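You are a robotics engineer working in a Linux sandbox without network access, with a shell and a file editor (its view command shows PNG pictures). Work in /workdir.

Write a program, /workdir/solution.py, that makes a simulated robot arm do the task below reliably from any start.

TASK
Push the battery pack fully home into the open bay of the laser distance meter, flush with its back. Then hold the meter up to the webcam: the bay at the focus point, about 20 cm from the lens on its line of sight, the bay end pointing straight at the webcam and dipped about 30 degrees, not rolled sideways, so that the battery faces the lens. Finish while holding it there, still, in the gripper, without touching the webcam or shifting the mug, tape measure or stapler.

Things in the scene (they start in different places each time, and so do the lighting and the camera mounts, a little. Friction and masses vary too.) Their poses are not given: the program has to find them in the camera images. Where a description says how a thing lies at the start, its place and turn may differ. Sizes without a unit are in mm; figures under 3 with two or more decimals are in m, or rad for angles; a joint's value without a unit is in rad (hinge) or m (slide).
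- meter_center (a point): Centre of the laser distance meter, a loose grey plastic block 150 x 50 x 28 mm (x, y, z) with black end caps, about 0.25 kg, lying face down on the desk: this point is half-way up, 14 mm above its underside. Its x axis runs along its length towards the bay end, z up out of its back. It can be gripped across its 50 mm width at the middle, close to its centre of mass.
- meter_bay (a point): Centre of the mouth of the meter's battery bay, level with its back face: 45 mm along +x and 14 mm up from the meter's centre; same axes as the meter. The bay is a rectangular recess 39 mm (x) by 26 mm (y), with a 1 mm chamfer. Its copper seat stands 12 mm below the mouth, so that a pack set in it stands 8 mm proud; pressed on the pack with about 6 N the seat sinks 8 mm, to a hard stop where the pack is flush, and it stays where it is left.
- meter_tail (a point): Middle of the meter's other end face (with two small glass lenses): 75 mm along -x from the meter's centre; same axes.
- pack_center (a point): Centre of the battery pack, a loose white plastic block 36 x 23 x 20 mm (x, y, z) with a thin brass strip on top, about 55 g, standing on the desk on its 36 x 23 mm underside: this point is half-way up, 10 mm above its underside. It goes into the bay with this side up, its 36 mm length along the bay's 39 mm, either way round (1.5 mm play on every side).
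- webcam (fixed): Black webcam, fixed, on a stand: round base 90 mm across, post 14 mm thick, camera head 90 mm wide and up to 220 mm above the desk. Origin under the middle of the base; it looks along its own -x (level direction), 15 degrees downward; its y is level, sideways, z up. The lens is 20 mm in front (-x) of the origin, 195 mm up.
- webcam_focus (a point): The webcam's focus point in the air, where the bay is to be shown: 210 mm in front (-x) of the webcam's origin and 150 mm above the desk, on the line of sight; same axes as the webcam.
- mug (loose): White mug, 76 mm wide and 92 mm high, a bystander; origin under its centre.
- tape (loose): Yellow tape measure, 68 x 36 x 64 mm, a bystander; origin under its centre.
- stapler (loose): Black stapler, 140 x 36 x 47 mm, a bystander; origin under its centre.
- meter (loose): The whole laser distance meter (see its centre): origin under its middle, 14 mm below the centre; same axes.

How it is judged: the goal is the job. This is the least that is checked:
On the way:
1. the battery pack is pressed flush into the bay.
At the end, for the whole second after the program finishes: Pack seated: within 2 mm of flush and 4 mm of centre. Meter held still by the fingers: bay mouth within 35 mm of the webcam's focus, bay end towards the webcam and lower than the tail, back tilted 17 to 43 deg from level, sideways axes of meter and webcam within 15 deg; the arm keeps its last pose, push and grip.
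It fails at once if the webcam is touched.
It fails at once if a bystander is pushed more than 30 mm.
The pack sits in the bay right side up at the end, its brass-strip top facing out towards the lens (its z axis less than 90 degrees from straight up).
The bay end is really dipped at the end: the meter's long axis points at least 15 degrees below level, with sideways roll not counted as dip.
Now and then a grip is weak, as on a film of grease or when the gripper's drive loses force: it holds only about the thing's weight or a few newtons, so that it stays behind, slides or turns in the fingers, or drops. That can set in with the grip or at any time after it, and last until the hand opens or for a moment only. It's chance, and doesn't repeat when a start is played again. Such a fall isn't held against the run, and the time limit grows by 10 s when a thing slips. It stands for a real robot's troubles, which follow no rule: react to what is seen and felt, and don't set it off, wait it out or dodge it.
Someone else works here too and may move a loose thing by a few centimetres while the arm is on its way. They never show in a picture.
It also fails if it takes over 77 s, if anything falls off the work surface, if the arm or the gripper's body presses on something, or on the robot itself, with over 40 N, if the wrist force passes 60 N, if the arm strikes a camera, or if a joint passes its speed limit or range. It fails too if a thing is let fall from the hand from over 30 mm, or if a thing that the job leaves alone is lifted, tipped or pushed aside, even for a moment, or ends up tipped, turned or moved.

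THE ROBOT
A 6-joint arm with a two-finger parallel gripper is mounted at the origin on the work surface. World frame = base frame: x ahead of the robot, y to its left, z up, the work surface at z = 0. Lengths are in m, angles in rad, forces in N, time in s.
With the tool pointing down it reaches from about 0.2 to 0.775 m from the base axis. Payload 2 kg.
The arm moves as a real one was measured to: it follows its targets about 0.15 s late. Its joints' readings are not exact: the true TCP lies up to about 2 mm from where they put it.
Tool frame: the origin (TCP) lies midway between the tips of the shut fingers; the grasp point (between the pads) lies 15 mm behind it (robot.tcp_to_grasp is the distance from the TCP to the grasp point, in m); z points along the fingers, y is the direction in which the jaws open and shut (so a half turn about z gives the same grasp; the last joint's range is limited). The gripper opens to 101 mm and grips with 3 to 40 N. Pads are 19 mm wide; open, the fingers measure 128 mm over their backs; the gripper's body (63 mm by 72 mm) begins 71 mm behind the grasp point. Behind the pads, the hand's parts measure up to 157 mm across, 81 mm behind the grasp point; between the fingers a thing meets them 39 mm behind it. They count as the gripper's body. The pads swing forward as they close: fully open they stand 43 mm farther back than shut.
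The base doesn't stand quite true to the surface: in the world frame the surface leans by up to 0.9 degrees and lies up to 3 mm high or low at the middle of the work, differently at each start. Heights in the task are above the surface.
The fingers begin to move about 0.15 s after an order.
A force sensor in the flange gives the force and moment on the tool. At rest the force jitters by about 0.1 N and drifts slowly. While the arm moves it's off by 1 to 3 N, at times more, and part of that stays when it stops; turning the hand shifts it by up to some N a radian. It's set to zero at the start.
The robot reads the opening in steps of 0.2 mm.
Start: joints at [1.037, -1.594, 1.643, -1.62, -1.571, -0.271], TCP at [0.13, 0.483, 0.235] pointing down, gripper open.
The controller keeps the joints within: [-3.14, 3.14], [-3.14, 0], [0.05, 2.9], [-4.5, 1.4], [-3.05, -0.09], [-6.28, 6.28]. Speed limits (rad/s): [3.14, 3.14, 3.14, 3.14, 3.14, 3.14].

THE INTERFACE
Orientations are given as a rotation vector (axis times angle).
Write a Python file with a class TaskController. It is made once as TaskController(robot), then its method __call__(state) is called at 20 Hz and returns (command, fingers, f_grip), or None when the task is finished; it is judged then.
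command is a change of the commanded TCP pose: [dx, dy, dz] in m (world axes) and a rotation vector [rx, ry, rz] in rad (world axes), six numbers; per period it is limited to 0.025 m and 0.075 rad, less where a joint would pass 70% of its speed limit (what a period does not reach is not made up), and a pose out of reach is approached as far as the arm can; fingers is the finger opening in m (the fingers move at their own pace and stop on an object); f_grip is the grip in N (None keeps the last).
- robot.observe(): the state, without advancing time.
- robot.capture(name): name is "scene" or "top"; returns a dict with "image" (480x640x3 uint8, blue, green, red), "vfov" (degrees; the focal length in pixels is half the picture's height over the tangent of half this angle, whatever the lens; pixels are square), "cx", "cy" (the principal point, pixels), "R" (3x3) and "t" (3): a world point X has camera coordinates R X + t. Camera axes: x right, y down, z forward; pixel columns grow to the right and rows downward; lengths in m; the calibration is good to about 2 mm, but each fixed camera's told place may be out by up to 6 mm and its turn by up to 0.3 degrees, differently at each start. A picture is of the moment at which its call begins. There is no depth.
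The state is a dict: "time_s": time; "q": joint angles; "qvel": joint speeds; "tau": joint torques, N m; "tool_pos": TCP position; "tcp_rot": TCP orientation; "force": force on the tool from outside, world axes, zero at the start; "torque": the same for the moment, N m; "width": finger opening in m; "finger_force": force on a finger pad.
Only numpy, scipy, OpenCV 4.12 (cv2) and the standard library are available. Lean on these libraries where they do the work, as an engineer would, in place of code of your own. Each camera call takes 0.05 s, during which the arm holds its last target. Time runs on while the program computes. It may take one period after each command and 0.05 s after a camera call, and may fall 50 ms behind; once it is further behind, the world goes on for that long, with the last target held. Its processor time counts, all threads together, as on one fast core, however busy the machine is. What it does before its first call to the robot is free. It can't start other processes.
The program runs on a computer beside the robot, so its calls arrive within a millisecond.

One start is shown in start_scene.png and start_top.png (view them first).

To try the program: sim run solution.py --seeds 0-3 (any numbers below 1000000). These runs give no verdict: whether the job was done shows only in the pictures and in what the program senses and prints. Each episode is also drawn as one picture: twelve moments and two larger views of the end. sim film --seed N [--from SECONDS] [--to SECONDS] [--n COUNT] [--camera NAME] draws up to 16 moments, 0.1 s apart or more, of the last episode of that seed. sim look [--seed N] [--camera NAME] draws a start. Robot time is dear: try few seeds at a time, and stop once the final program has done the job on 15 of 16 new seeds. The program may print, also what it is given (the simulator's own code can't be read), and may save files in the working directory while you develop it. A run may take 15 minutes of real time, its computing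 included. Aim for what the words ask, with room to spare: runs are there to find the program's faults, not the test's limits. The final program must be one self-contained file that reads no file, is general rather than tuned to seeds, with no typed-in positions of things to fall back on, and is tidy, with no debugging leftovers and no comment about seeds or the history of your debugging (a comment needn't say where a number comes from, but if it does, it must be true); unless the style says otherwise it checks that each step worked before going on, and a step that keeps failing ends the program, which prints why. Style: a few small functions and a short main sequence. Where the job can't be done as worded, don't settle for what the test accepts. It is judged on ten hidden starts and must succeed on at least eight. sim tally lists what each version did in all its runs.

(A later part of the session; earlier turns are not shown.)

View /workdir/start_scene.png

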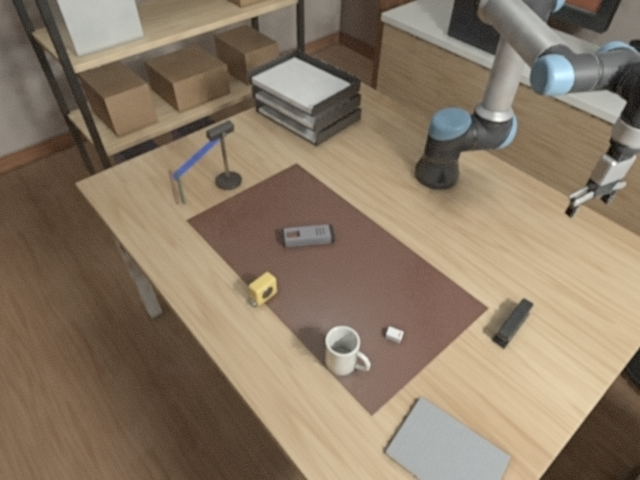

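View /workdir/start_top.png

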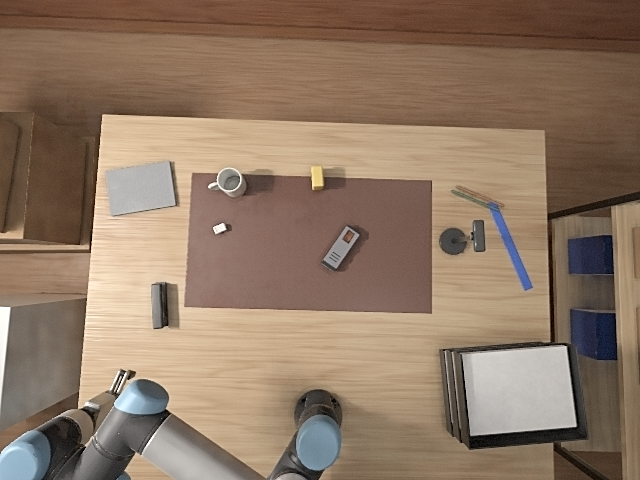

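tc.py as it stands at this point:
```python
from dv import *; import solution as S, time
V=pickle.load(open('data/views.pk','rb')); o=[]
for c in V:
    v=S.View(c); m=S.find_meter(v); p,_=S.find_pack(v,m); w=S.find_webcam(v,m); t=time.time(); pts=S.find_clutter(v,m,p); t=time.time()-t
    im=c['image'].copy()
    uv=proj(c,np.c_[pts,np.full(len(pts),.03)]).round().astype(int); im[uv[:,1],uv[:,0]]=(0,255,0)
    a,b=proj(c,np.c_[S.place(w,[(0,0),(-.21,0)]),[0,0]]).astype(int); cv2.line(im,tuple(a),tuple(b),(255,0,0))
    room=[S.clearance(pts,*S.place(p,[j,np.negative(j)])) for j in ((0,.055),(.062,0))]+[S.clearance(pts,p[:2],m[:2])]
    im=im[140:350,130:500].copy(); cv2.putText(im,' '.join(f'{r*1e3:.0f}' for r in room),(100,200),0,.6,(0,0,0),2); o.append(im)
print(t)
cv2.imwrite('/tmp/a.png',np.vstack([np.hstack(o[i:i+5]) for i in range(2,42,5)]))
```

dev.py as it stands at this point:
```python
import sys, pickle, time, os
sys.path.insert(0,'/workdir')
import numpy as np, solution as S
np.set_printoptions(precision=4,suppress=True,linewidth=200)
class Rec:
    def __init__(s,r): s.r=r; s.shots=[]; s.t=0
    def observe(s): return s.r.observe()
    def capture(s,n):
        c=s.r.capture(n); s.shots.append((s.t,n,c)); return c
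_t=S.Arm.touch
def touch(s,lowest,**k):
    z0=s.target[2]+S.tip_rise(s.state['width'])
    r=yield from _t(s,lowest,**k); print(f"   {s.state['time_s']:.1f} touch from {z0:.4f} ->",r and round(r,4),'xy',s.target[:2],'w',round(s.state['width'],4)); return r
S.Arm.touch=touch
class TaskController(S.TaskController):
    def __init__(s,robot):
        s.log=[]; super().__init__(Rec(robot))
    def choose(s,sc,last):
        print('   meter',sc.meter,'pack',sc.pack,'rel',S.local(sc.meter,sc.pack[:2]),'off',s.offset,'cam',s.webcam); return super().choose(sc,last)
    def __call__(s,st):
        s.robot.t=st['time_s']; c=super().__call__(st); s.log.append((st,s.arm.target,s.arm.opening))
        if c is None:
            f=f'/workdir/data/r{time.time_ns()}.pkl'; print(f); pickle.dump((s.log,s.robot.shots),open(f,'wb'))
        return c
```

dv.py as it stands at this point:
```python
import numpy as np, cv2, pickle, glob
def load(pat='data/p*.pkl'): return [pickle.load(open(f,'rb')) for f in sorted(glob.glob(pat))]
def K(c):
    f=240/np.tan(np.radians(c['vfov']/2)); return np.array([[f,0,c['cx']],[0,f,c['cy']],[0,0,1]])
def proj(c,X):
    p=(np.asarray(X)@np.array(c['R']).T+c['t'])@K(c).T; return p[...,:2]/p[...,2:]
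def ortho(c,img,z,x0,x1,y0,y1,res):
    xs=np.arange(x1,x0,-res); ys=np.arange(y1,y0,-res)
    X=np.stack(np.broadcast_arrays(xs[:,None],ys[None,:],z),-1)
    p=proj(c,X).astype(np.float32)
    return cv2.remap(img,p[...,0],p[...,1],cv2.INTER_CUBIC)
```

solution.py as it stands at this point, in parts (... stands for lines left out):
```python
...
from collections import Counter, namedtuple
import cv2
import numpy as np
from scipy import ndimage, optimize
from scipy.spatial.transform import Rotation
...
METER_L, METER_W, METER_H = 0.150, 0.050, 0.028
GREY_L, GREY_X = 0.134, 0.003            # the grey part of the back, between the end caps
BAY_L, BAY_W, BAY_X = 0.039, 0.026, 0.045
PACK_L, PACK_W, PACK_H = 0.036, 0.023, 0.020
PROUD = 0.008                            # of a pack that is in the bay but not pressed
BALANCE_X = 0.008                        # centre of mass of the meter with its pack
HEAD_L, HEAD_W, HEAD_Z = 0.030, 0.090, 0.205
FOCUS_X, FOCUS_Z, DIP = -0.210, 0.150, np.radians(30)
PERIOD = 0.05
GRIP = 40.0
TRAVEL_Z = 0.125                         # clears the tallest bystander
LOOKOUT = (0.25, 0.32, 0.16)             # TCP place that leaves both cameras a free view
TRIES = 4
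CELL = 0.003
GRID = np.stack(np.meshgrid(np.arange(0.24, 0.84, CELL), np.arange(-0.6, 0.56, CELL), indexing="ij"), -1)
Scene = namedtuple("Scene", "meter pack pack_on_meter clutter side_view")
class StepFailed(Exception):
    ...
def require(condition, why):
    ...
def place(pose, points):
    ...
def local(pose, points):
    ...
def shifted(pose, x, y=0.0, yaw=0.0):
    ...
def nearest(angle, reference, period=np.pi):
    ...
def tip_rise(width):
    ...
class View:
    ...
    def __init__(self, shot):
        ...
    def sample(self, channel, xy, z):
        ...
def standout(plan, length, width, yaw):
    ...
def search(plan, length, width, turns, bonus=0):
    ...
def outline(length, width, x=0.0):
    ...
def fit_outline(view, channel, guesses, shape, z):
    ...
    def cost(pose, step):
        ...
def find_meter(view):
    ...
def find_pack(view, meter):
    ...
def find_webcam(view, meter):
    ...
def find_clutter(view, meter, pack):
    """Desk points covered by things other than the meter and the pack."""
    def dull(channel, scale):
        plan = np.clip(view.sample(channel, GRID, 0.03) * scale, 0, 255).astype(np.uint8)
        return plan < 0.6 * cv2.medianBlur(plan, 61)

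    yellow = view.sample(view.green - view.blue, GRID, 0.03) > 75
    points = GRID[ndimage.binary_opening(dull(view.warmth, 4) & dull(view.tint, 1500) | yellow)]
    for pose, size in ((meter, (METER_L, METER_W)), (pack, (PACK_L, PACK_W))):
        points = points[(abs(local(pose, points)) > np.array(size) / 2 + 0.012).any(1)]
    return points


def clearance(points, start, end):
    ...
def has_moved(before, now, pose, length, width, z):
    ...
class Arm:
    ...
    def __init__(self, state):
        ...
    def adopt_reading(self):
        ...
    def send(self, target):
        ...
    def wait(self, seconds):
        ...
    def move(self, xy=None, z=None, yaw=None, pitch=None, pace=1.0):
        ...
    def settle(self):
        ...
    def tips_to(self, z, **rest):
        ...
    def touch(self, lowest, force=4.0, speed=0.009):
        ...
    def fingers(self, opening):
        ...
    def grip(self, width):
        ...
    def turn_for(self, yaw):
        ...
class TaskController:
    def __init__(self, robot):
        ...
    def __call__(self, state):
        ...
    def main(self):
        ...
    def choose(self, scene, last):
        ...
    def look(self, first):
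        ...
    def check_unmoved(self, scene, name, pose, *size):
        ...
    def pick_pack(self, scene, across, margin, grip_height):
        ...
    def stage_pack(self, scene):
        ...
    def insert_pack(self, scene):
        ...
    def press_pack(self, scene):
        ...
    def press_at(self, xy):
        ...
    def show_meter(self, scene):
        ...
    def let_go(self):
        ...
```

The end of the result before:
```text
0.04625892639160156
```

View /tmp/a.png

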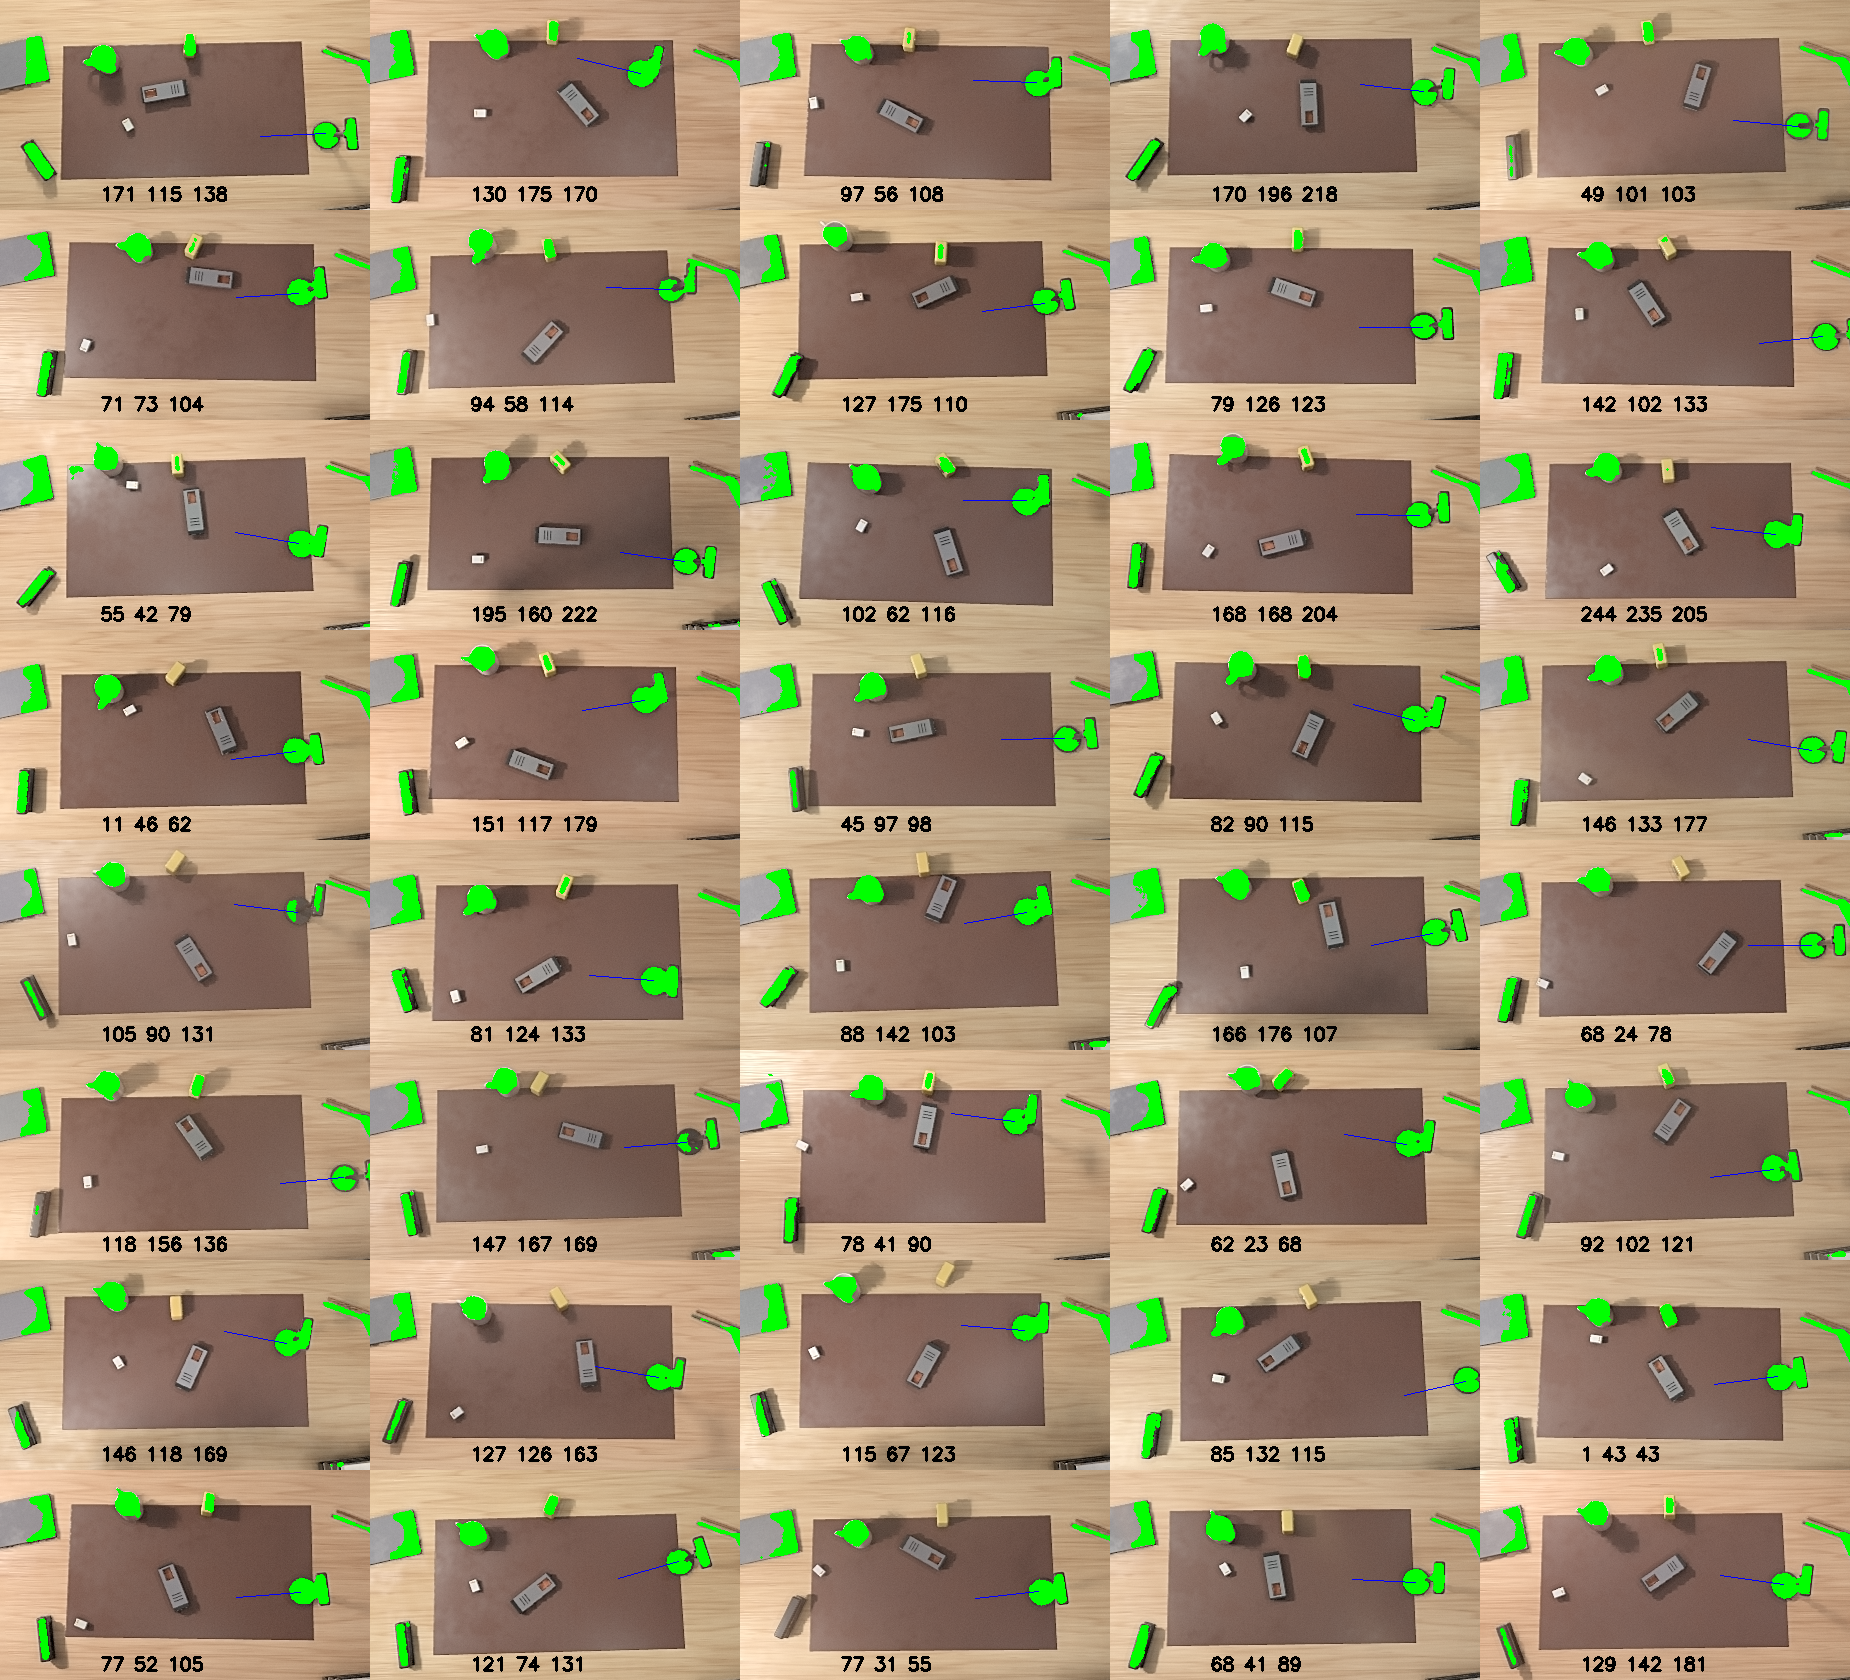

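```bash
cd /workdir; python3 - <<'E'
s=open('solution.py').read()
a=s.index('    def dull('); b=s.index('    for pose, size in')
s=s[:a]+'''    def dull(channel, scale, floor=0):
        plan = np.clip(view.sample(channel, GRID, 0.03) * scale, 0, 255).astype(np.uint8)
        usual = cv2.medianBlur(plan, 61)
        return (plan < 0.7 * usual) & (usual > floor)

    neutral = dull(view.warmth, 4) & dull(view.tint, 1500)
    dark_on_wood = dull(view.green, 1, floor=150) & dull(view.warmth, 4)
    yellow = view.sample(view.green - view.blue - 2 * view.warmth, GRID, 0.03) > 15
    points = GRID[ndimage.binary_opening(neutral | dark_on_wood | yellow)]
'''+s[b:]
open('solution.py','w').write(s)
E
python3 tc.py; time sim run dev.py --seeds 0-1
```

View /tmp/a.png

```text
0.08228945732116699
seed 0: ran (39.41 s, 0.31 s of it while the program computed)
  peaks (forces smoothed over 0.04 s; joint_speed as a share of its limit): {'wrist_N': 18.88, 'joint_speed': 0.44}
  printed:
       meter [ 0.5541 -0.0443  3.8354] pack [0.5264 0.269  1.5883] rel [-0.1791 -0.2586] off [0. 0. 0.] cam [ 0.6534 -0.2502  4.4665]
    0.0 s: stage_pack
       5.5 touch from 0.0270 -> 0.004 xy [0.5264 0.269 ] w 0.0511
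       10.1 touch from 0.0478 -> 0.0335 xy [ 0.5541 -0.0443] w 0.0215
       meter [ 0.554  -0.0441  3.8389] pack [ 0.5581 -0.0421  0.6803] rel [-0.0045  0.0011] off [0. 0. 0.] cam [ 0.6534 -0.2502  4.4665]
    15.8 s: insert_pack
       21.7 touch from 0.0530 -> 0.0295 xy [ 0.5543 -0.0444] w 0.0372
       24.7 touch from 0.0433 -> None xy [ 0.5157 -0.0753] w 0.0211
       28.6 touch from 0.0415 -> 0.029 xy [ 0.5157 -0.0753] w 0.0
    Pack pressed to -0.5 mm from flush.
       meter [ 0.5541 -0.0443  3.8367] pack [ 0.5202 -0.0731  0.7177] rel [0.0445 0.0003] off [-0.0038 -0.0023  0.    ] cam [ 0.6534 -0.2502  4.4665]
    30.9 s: show_meter
       34.7 touch from 0.0335 -> None xy [ 0.5442 -0.0518] w 0.0619
    38.0 s: done
    /workdir/data/r1799217623912184465.pkl
seed 1: ran (41.88 s, 0.33 s of it while the program computed)
  peaks (forces smoothed over 0.04 s; joint_speed as a share of its limit): {'wrist_N': 18.04, 'joint_speed': 0.52}
  printed:
       meter [0.5934 0.111  1.7302] pack [0.4876 0.2311 0.5043] rel [0.1353 0.0854] off [0. 0. 0.] cam [ 0.4441 -0.4102  4.7356]
    0.0 s: stage_pack
       5.9 touch from 0.0270 -> 0.0001 xy [0.4876 0.2311] w 0.0512
       10.5 touch from 0.0439 -> 0.0311 xy [0.5934 0.111 ] w 0.0215
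       meter [0.5934 0.111  1.73  ] pack [0.5887 0.1209 1.737 ] rel [0.0106 0.0031] off [0. 0. 0.] cam [ 0.4441 -0.4102  4.7356]
    15.9 s: insert_pack
       21.8 touch from 0.0506 -> 0.0269 xy [0.5937 0.111 ] w 0.0372
       24.6 touch from 0.0406 -> None xy [0.5913 0.1455] w 0.0211
       28.5 touch from 0.0389 -> 0.0266 xy [0.5913 0.1455] w 0.0002
    Pack pressed to -0.3 mm from flush.
       meter [0.5934 0.1111 1.7302] pack [0.5868 0.1551 1.6678] rel [ 0.0445 -0.0004] off [ 0.005  -0.0099  0.    ] cam [ 0.4441 -0.4102  4.7356]
    30.5 s: show_meter
       34.1 touch from 0.0308 -> None xy [0.5971 0.109 ] w 0.0619
    40.5 s: done
    /workdir/data/r1799217640458706599.pkl
seed 0 drawn, picture: /workdir/pics/film_9_0.png
seed 1 drawn, picture: /workdir/pics/film_9_1.png
2 run

real	1m54.145s
user	0m0.077s
sys	0m0.015s
```

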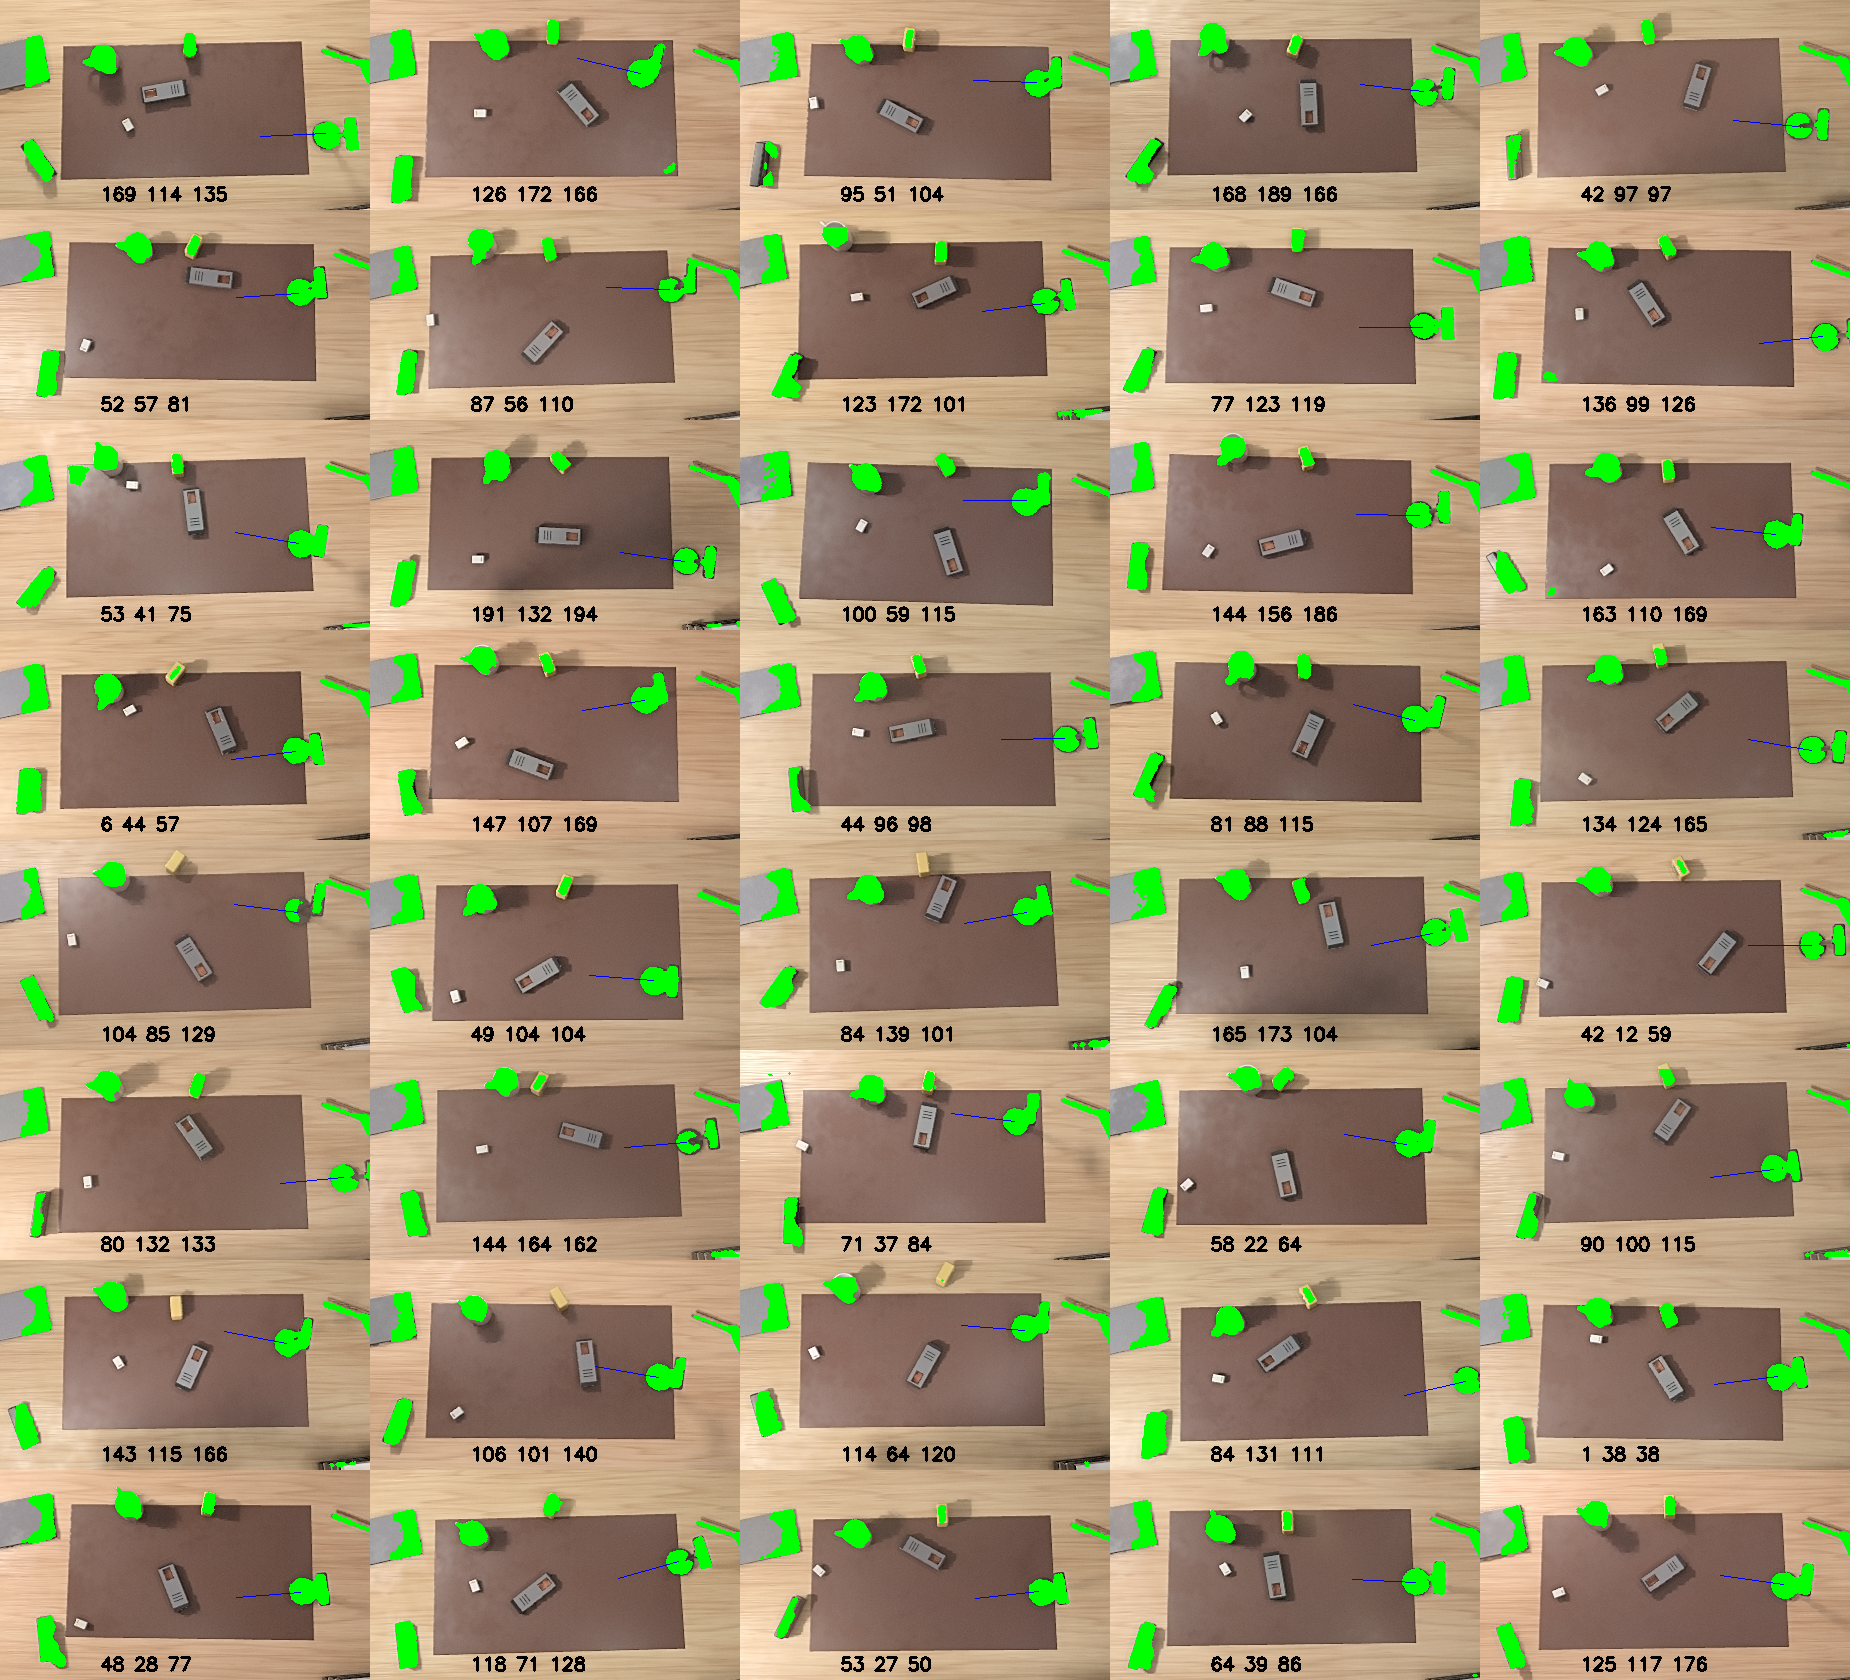

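View /workdir/pics/film_9_0.png

```bash
cd /workdir; python3 -c "
from dv import *
np.set_printoptions(precision=3,suppress=True,linewidth=200)
rows=[]
for f in sorted(glob.glob('data/r*.pkl')):
    log,shots=pickle.load(open(f,'rb')); o=[]
    T=np.array([l[0]['time_s'] for l in log])
    for t,n,c in shots[2:]:
        st=log[np.argmin(abs(T-t))][0]; p=st['tool_pos'].copy()
        if p[0]<.3: p=np.array([.57,.03,.03])
        u,v=proj(c,p*[1,1,.8]).astype(int)
        o.append(cv2.resize(c['image'][v-55:v+55,u-55:u+55],(330,330),interpolation=cv2.INTER_CUBIC))
    rows+= [np.hstack(o[:5]),np.hstack(o[5:10])]
cv2.imwrite('/tmp/a.png',np.vstack(rows))
for st,tg,w in log[::6]: print(round(st['time_s'],2),st['tool_pos'],round(st['width'],4),round(st['finger_force'],1),st['force'].round(1),st['torque'])
"
```

View /tmp/a.png

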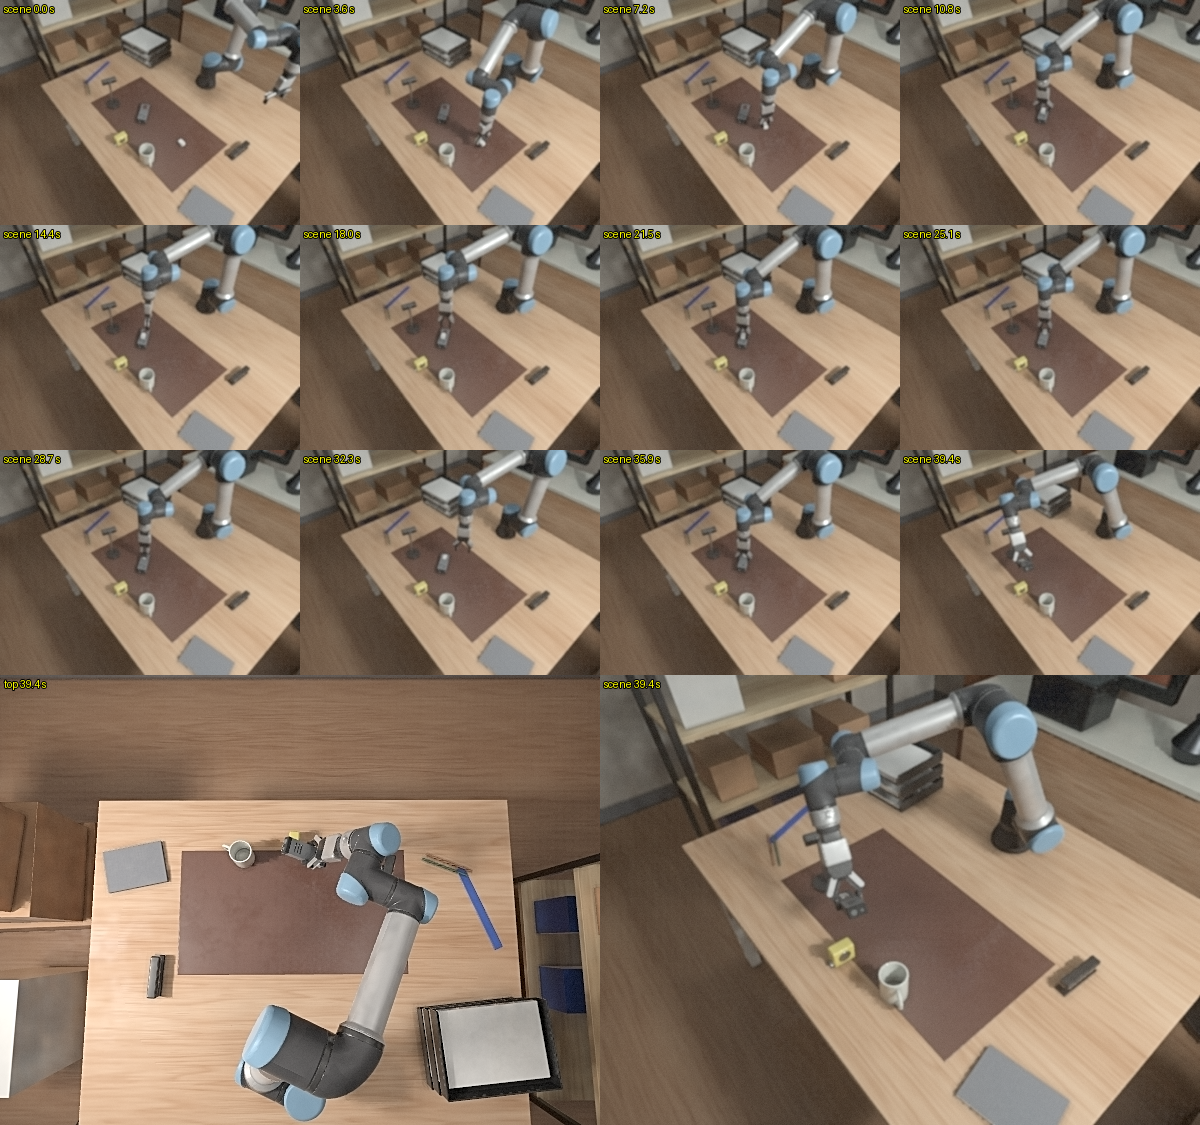

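```text
0.0 [0.13  0.483 0.235] 0.1008 0.0 [0. 0. 0.] [0.007 0.005 0.003]
0.58 [0.141 0.475 0.232] 0.0901 0.0 [-0.7  2.4  0.6] [0.078 0.12  0.008]
0.88 [0.201 0.434 0.213] 0.0512 0.0 [-1.8  0.5  0.1] [0.055 0.084 0.012]
1.18 [0.297 0.367 0.184] 0.0511 0.0 [-3.2 -0.4 -0.7] [0.013 0.022 0.016]
1.48 [0.396 0.297 0.153] 0.0511 0.0 [-1.1  0.1  0.9] [-0.049 -0.057  0.008]
1.78 [0.467 0.246 0.132] 0.0511 0.0 [-2.9 -0.1  0.5] [-0.074 -0.092  0.01 ]
2.13 [0.488 0.231 0.117] 0.0511 0.0 [-3.8  0.8  1.8] [-0.006  0.     0.004]
2.43 [0.488 0.231 0.04 ] 0.0511 0.0 [-3.2 -1.5 -1.2] [0.004 0.001 0.001]
2.73 [0.488 0.231 0.019] 0.0511 0.0 [-3.  -0.3  0.1] [-0.004  0.017  0.001]
3.03 [0.488 0.231 0.017] 0.0511 0.0 [-2.4 -0.1  0.6] [-0.002 -0.002  0.002]
3.33 [0.488 0.231 0.015] 0.0511 0.0 [-2.9 -0.3  0.2] [ 0.004 -0.001  0.012]
3.63 [0.488 0.231 0.012] 0.0511 0.0 [-2.1 -0.2 -0. ] [-0.006  0.008  0.008]
3.93 [0.488 0.231 0.009] 0.0511 0.0 [-2.8 -0.1  0.2] [ 0.002 -0.004  0.002]
4.23 [0.488 0.231 0.007] 0.0511 0.0 [-2.5 -0.8  0.2] [0.01  0.014 0.005]
4.53 [0.488 0.231 0.004] 0.0511 0.0 [-2.6 -0.5  0.1] [0.002 0.009 0.001]
4.83 [0.488 0.231 0.001] 0.0511 0.0 [-2.5 -0.2  0.8] [0.005 0.007 0.   ]
5.13 [ 0.488  0.231 -0.001] 0.0511 0.0 [-2.1 -0.2  0.8] [ 0.003 -0.002 -0.007]
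5.43 [ 0.488  0.231 -0.004] 0.0511 0.0 [-2.5 -0.7  0.5] [-0.     0.004  0.001]
5.73 [ 0.488  0.231 -0.007] 0.0511 0.0 [-2.9 -0.2  0.7] [0.001 0.01  0.002]
6.03 [ 0.488  0.231 -0.007] 0.0511 0.0 [-2.7 -1.   0.2] [-0.005  0.     0.006]
6.33 [0.488 0.231 0.002] 0.0396 0.1 [-3.1  0.1 -0.5] [-0.031  0.001  0.005]
6.63 [0.488 0.231 0.002] 0.0215 35.6 [-2.6 -0.5  3.5] [-0.028  0.108  0.007]
6.93 [0.488 0.231 0.025] 0.0215 35.3 [-3.9 -0.2 -0.9] [-0.002  0.015  0.008]
7.23 [0.49  0.228 0.05 ] 0.0215 35.3 [-2.9 -0.4 -1.3] [ 0.052  0.072 -0.004]
7.53 [0.509 0.207 0.05 ] 0.0215 35.3 [-2.4 -0.3 -1.2] [0.033 0.048 0.02 ]
7.83 [0.542 0.17  0.05 ] 0.0215 35.3 [-2.   1.3  0.8] [-0.     0.013  0.012]
8.13 [0.574 0.133 0.05 ] 0.0215 35.3 [ 1.2  1.2 -0.5] [-0.026 -0.04  -0.006]
8.48 [0.592 0.112 0.05 ] 0.0215 35.3 [ 1.3  1.7 -0.5] [-0.025 -0.028 -0.009]
8.78 [0.593 0.111 0.043] 0.0215 35.3 [ 1.1  1.8 -0.5] [ 0.024 -0.011 -0.009]
9.08 [0.593 0.111 0.041] 0.0215 35.3 [ 1.2  1.2 -0.2] [ 0.014 -0.003 -0.018]
9.38 [0.593 0.111 0.039] 0.0215 35.3 [ 0.5  1.4 -0.2] [ 0.022 -0.001 -0.01 ]
9.68 [0.593 0.111 0.036] 0.0215 35.3 [1.4 1.4 0. ] [ 0.024 -0.002 -0.017]
9.98 [0.593 0.111 0.033] 0.0215 35.3 [ 0.9  1.5 -0.5] [ 0.009  0.006 -0.017]
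10.28 [0.593 0.111 0.031] 0.0215 35.3 [ 1.6  1.  -0.2] [ 0.018 -0.01  -0.017]
10.58 [0.593 0.111 0.03 ] 0.0215 35.3 [ 1.4  1.6 -0.3] [ 0.01   0.004 -0.024]
10.88 [0.593 0.111 0.03 ] 0.052 0.0 [1.7 1.2 0.5] [ 0.     0.005 -0.022]
11.18 [0.593 0.111 0.03 ] 0.0681 0.0 [1.6 1.4 0.1] [ 0.011 -0.012 -0.017]
11.48 [0.593 0.111 0.03 ] 0.0681 0.0 [1.1 1.1 0. ] [ 0.008 -0.002 -0.016]
11.78 [0.593 0.111 0.03 ] 0.0681 0.0 [ 0.9  0.5 -0. ] [ 0.011  0.006 -0.013]
12.08 [0.593 0.111 0.029] 0.0681 0.0 [-0.1 -0.1 -1.1] [ 0.003 -0.006  0.01 ]
12.38 [0.593 0.111 0.029] 0.0681 0.0 [-1.6 -0.7 -0.3] [-0.003  0.002 -0.009]
12.68 [0.593 0.111 0.028] 0.0681 0.0 [-3.5 -0.4  1. ] [ 0.004  0.013 -0.004]
12.98 [0.593 0.111 0.028] 0.0681 0.0 [-3.2 -0.6  0.4] [-0.001  0.011 -0.018]
13.28 [0.593 0.111 0.028] 0.0376 0.0 [-3.6 -0.1  0.4] [ 0.002  0.007 -0.012]
13.58 [0.594 0.111 0.028] 0.0348 37.8 [-4.1 -0.2  4.4] [0.028 0.127 0.002]
13.88 [0.593 0.111 0.028] 0.0499 0.0 [-3.5 -0.1  0.2] [-0.009  0.013 -0.008]
14.18 [0.593 0.111 0.054] 0.0499 0.0 [-1.4 -0.8  0.1] [ 0.001  0.03  -0.017]
14.48 [0.594 0.111 0.119] 0.0499 0.0 [-4.   0.3  0.1] [-0.04  -0.029 -0.006]
14.78 [0.562 0.13  0.128] 0.0499 0.0 [-1.7 -1.5 -0.3] [-0.084 -0.111 -0.012]
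15.08 [0.473 0.185 0.138] 0.0499 0.0 [-2.8 -1.1  0.7] [-0.028 -0.014 -0.017]
15.38 [0.362 0.254 0.149] 0.0499 0.0 [-2.4 -1.5  0.5] [ 0.045  0.081 -0.005]
15.68 [0.277 0.305 0.158] 0.0499 0.0 [-4.6  1.1 -1.3] [ 0.081  0.156 -0.008]
16.16 [0.25 0.32 0.16] 0.0499 0.0 [-3.6 -0.5  0.1] [ 0.005  0.021 -0.023]
16.46 [0.261 0.313 0.159] 0.037 0.0 [-4.8  0.7 -0.5] [0.045 0.097 0.005]
16.76 [0.304 0.288 0.155] 0.037 0.0 [-5.2  1.1  0.5] [ 0.036  0.081 -0.022]
17.06 [0.373 0.246 0.148] 0.037 0.0 [-6.4  1.3 -0.9] [ 0.029  0.056 -0.051]
17.36 [0.452 0.198 0.14 ] 0.037 0.0 [-5.6  1.1 -2. ] [ 0.008  0.018 -0.055]
17.66 [0.525 0.153 0.132] 0.037 0.0 [-6.5  4.2 -0.3] [-0.002 -0.01  -0.088]
17.96 [0.575 0.122 0.127] 0.037 0.0 [-4.9  4.9 -0.7] [-0.008 -0.039 -0.095]
18.31 [0.593 0.111 0.122] 0.037 0.0 [-5.1  4.7  1.1] [ 0.012  0.024 -0.099]
18.61 [0.594 0.111 0.065] 0.037 0.0 [-4.9  5.6 -0.4] [ 0.014  0.023 -0.099]
18.91 [0.594 0.111 0.047] 0.037 0.0 [-4.9  4.2  0.3] [ 0.02   0.03  -0.095]
19.21 [0.594 0.111 0.045] 0.037 0.0 [-5.2  4.5  0.5] [ 0.014  0.032 -0.094]
19.51 [0.594 0.111 0.042] 0.037 0.0 [-4.8  4.5  0.5] [ 0.024  0.033 -0.1  ]
19.81 [0.594 0.111 0.039] 0.037 0.0 [-5.1  4.   0.4] [ 0.013  0.027 -0.097]
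20.11 [0.594 0.111 0.037] 0.037 0.0 [-5.2  4.8  0.1] [ 0.023  0.02  -0.101]
20.41 [0.594 0.111 0.034] 0.037 0.0 [-5.   4.9  0.1] [ 0.022  0.025 -0.09 ]
20.71 [0.594 0.111 0.031] 0.037 0.0 [-5.   4.3  0.8] [ 0.003  0.029 -0.099]
21.01 [0.594 0.111 0.029] 0.037 0.0 [-4.9  4.9  0.5] [ 0.015  0.022 -0.096]
21.31 [0.594 0.111 0.026] 0.037 0.0 [-5.   4.8  0.5] [ 0.02   0.025 -0.091]
21.61 [0.594 0.111 0.023] 0.037 0.0 [-5.2  4.6  0.9] [ 0.014  0.026 -0.093]
21.91 [0.594 0.111 0.025] 0.037 0.0 [-5.9  4.2 -0.6] [ 0.028  0.024 -0.099]
22.21 [0.594 0.111 0.035] 0.0256 0.0 [-5.   4.7 -0.5] [ 0.027  0.022 -0.096]
22.51 [0.594 0.111 0.035] 0.0211 35.8 [-5.3  4.5 -1. ] [ 0.031  0.048 -0.103]
22.81 [0.592 0.131 0.039] 0.0211 35.8 [-4.9  5.  -0.4] [ 0.112  0.041 -0.099]
23.11 [0.591 0.145 0.039] 0.0211 35.8 [-5.4  4.9 -0.4] [ 0.032  0.032 -0.108]
23.41 [0.591 0.146 0.037] 0.0211 35.8 [-5.1  4.5 -0.2] [ 0.016  0.03  -0.097]
23.71 [0.591 0.146 0.035] 0.0211 35.8 [-4.6  4.7 -0.3] [ 0.016  0.03  -0.089]
24.01 [0.591 0.146 0.032] 0.0211 35.8 [-5.1  5.1 -0.1] [ 0.025  0.027 -0.09 ]
24.31 [0.591 0.145 0.029] 0.0211 35.8 [-5.1  4.7 -0. ] [ 0.017  0.039 -0.101]
24.61 [0.591 0.146 0.027] 0.0211 35.8 [-4.7  4.9 -0.1] [ 0.02   0.029 -0.095]
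24.91 [0.591 0.146 0.026] 0.035 0.0 [-4.9  4.8  0.5] [ 0.019  0.027 -0.093]
25.21 [0.591 0.145 0.028] 0.035 0.0 [-5.1  4.9  0. ] [ 0.026  0.027 -0.102]
25.51 [0.591 0.146 0.039] 0.0236 0.0 [-4.7  5.1 -0.6] [ 0.037  0.028 -0.096]
25.81 [0.591 0.146 0.039] -0.0 0.0 [-5.   5.  -0.3] [ 0.039  0.024 -0.095]
26.11 [0.591 0.146 0.039] -0.0 0.0 [-4.9  4.8 -0.4] [ 0.035  0.032 -0.095]
26.41 [0.591 0.145 0.038] -0.0 0.0 [-5.   4.5 -0.4] [ 0.031  0.021 -0.097]
26.71 [0.591 0.145 0.036] -0.0 0.0 [-5.4  4.6  0.4] [ 0.021  0.028 -0.088]
27.01 [0.591 0.146 0.034] 0.0 2.2 [-6.3  4.8  4.5] [ 0.009  0.438 -0.103]
27.31 [0.591 0.146 0.033] 0.0 2.2 [-6.2  4.4  4.3] [ 0.007  0.47  -0.099]
27.61 [0.591 0.146 0.031] 0.0 2.2 [-6.2  4.7  4.9] [ 0.002  0.498 -0.096]
27.91 [0.591 0.146 0.029] 0.0 2.2 [-6.3  4.9  4.6] [ 0.     0.503 -0.095]
28.21 [0.591 0.146 0.027] 0.0 2.2 [-5.8  5.   4.7] [-0.003  0.492 -0.092]
28.51 [0.592 0.146 0.027] 0.0002 9.0 [-9.4  4.1 18.6] [-0.054  1.71  -0.095]
28.81 [0.591 0.145 0.054] -0.0 0.0 [-4.   5.4 -1.1] [ 0.03   0.035 -0.078]
29.11 [0.592 0.146 0.119] -0.0 0.0 [-4.1  4.6 -0.1] [ 0.007 -0.035 -0.087]
29.41 [0.558 0.163 0.128] -0.0 0.0 [-3.   5.4  0.1] [-0.05  -0.11  -0.077]
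29.71 [0.464 0.212 0.139] -0.0 0.0 [-2.5  4.7  0.4] [-0.005 -0.017 -0.083]
30.01 [0.35 0.27 0.15] -0.0 0.0 [-3.5  5.4  0.5] [ 0.053  0.096 -0.092]
30.31 [0.269 0.311 0.158] -0.0 0.0 [-5.4  5.1  0.1] [ 0.1    0.182 -0.099]
30.77 [0.25 0.32 0.16] -0.0 0.0 [-5.8  5.   0.1] [ 0.06   0.09  -0.094]
31.07 [0.28  0.302 0.157] 0.0305 0.0 [-5.3  5.1 -0. ] [ 0.097  0.164 -0.101]
31.38 [0.365 0.251 0.149] 0.0619 0.0 [-6.   5.5  2.4] [ 0.058  0.081 -0.1  ]
31.68 [0.474 0.185 0.138] 0.0619 0.0 [-4.9  4.2 -1.8] [-0.004 -0.012 -0.098]
31.98 [0.563 0.131 0.129] 0.0619 0.0 [-5.   4.7 -0.3] [-0.05  -0.094 -0.106]
32.33 [0.596 0.109 0.122] 0.0619 0.0 [-5.8  5.   1.6] [ 0.002  0.026 -0.098]
32.62 [0.598 0.109 0.053] 0.0619 0.0 [-4.8  4.8 -0.9] [ 0.016  0.011 -0.087]
32.92 [0.597 0.109 0.02 ] 0.0619 0.0 [-4.8  4.6  0.8] [ 0.014  0.028 -0.096]
33.23 [0.597 0.109 0.018] 0.0619 0.0 [-5.4  4.5  1.2] [ 0.018  0.035 -0.095]
33.52 [0.597 0.109 0.015] 0.0619 0.0 [-5.8  5.2  0.6] [ 0.014  0.036 -0.103]
33.83 [0.597 0.109 0.013] 0.0619 0.0 [-4.9  5.   0.5] [ 0.02   0.023 -0.093]
34.12 [0.597 0.109 0.01 ] 0.0619 0.0 [-4.9  4.4  0.3] [ 0.009  0.02  -0.088]
34.42 [0.597 0.109 0.004] 0.0619 0.0 [-4.9  4.4  0.1] [ 0.017  0.03  -0.097]
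34.73 [ 0.597  0.109 -0.005] 0.057 0.0 [-5.1  4.5  0.1] [ 0.02   0.02  -0.091]
35.02 [ 0.597  0.109 -0.004] 0.0492 40.1 [-4.8  4.7  4.8] [ 0.036  0.134 -0.038]
35.33 [0.597 0.109 0.012] 0.0484 45.0 [-4.4  4.4 -5.3] [ 0.05   0.035 -0.098]
35.62 [0.597 0.109 0.068] 0.0484 45.1 [-5.1  4.1 -3.4] [ 0.038  0.038 -0.101]
35.92 [0.597 0.109 0.116] 0.0484 45.1 [-5.7  5.3 -1.8] [ 0.029  0.041 -0.093]
36.23 [0.596 0.108 0.125] 0.0484 45.1 [-5.2  5.  -4.1] [ 0.062  0.032 -0.102]
36.52 [0.592 0.101 0.125] 0.0484 45.1 [-5.   5.2 -3.8] [ 0.106  0.037 -0.096]
36.83 [0.585 0.088 0.126] 0.0484 45.1 [-6.3  4.  -4.7] [ 0.152  0.066 -0.08 ]
37.12 [0.574 0.069 0.127] 0.0484 45.1 [-5.7  3.4 -4.5] [ 0.236  0.155 -0.069]
37.42 [0.561 0.046 0.128] 0.0484 45.1 [-4.8  4.1 -2.6] [ 0.254  0.295 -0.044]
37.73 [0.546 0.019 0.13 ] 0.0484 45.1 [-4.7  3.1 -4.3] [ 0.229  0.495 -0.024]
38.02 [ 0.529 -0.01   0.131] 0.0484 45.1 [-5.9  0.5 -3.8] [ 0.071  0.712 -0.016]
38.33 [ 0.512 -0.04   0.133] 0.0484 45.1 [-4.5 -0.7 -3. ] [-0.201  0.858  0.003]
38.62 [ 0.495 -0.07   0.134] 0.0484 45.1 [-1.8 -0.6 -4.8] [-0.552  0.875  0.008]
38.92 [ 0.48  -0.097  0.136] 0.0484 45.1 [-2.3 -0.3 -5.4] [-0.902  0.769  0.02 ]
39.23 [ 0.467 -0.121  0.137] 0.0484 45.1 [-1.   0.5 -4. ] [-1.18   0.574  0.016]
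39.52 [ 0.456 -0.14   0.139] 0.0484 45.1 [-0.  -0.4 -5. ] [-1.357  0.328  0.015]
39.83 [ 0.448 -0.153  0.139] 0.0484 45.1 [-0.   0.  -4.7] [-1.478  0.13   0.018]
40.12 [ 0.444 -0.161  0.14 ] 0.0484 45.1 [ 0.5  0.4 -5. ] [-1.514  0.006  0.016]
40.42 [ 0.443 -0.162  0.14 ] 0.0484 45.1 [ 0.8  0.5 -4.8] [-1.501 -0.022  0.002]
```

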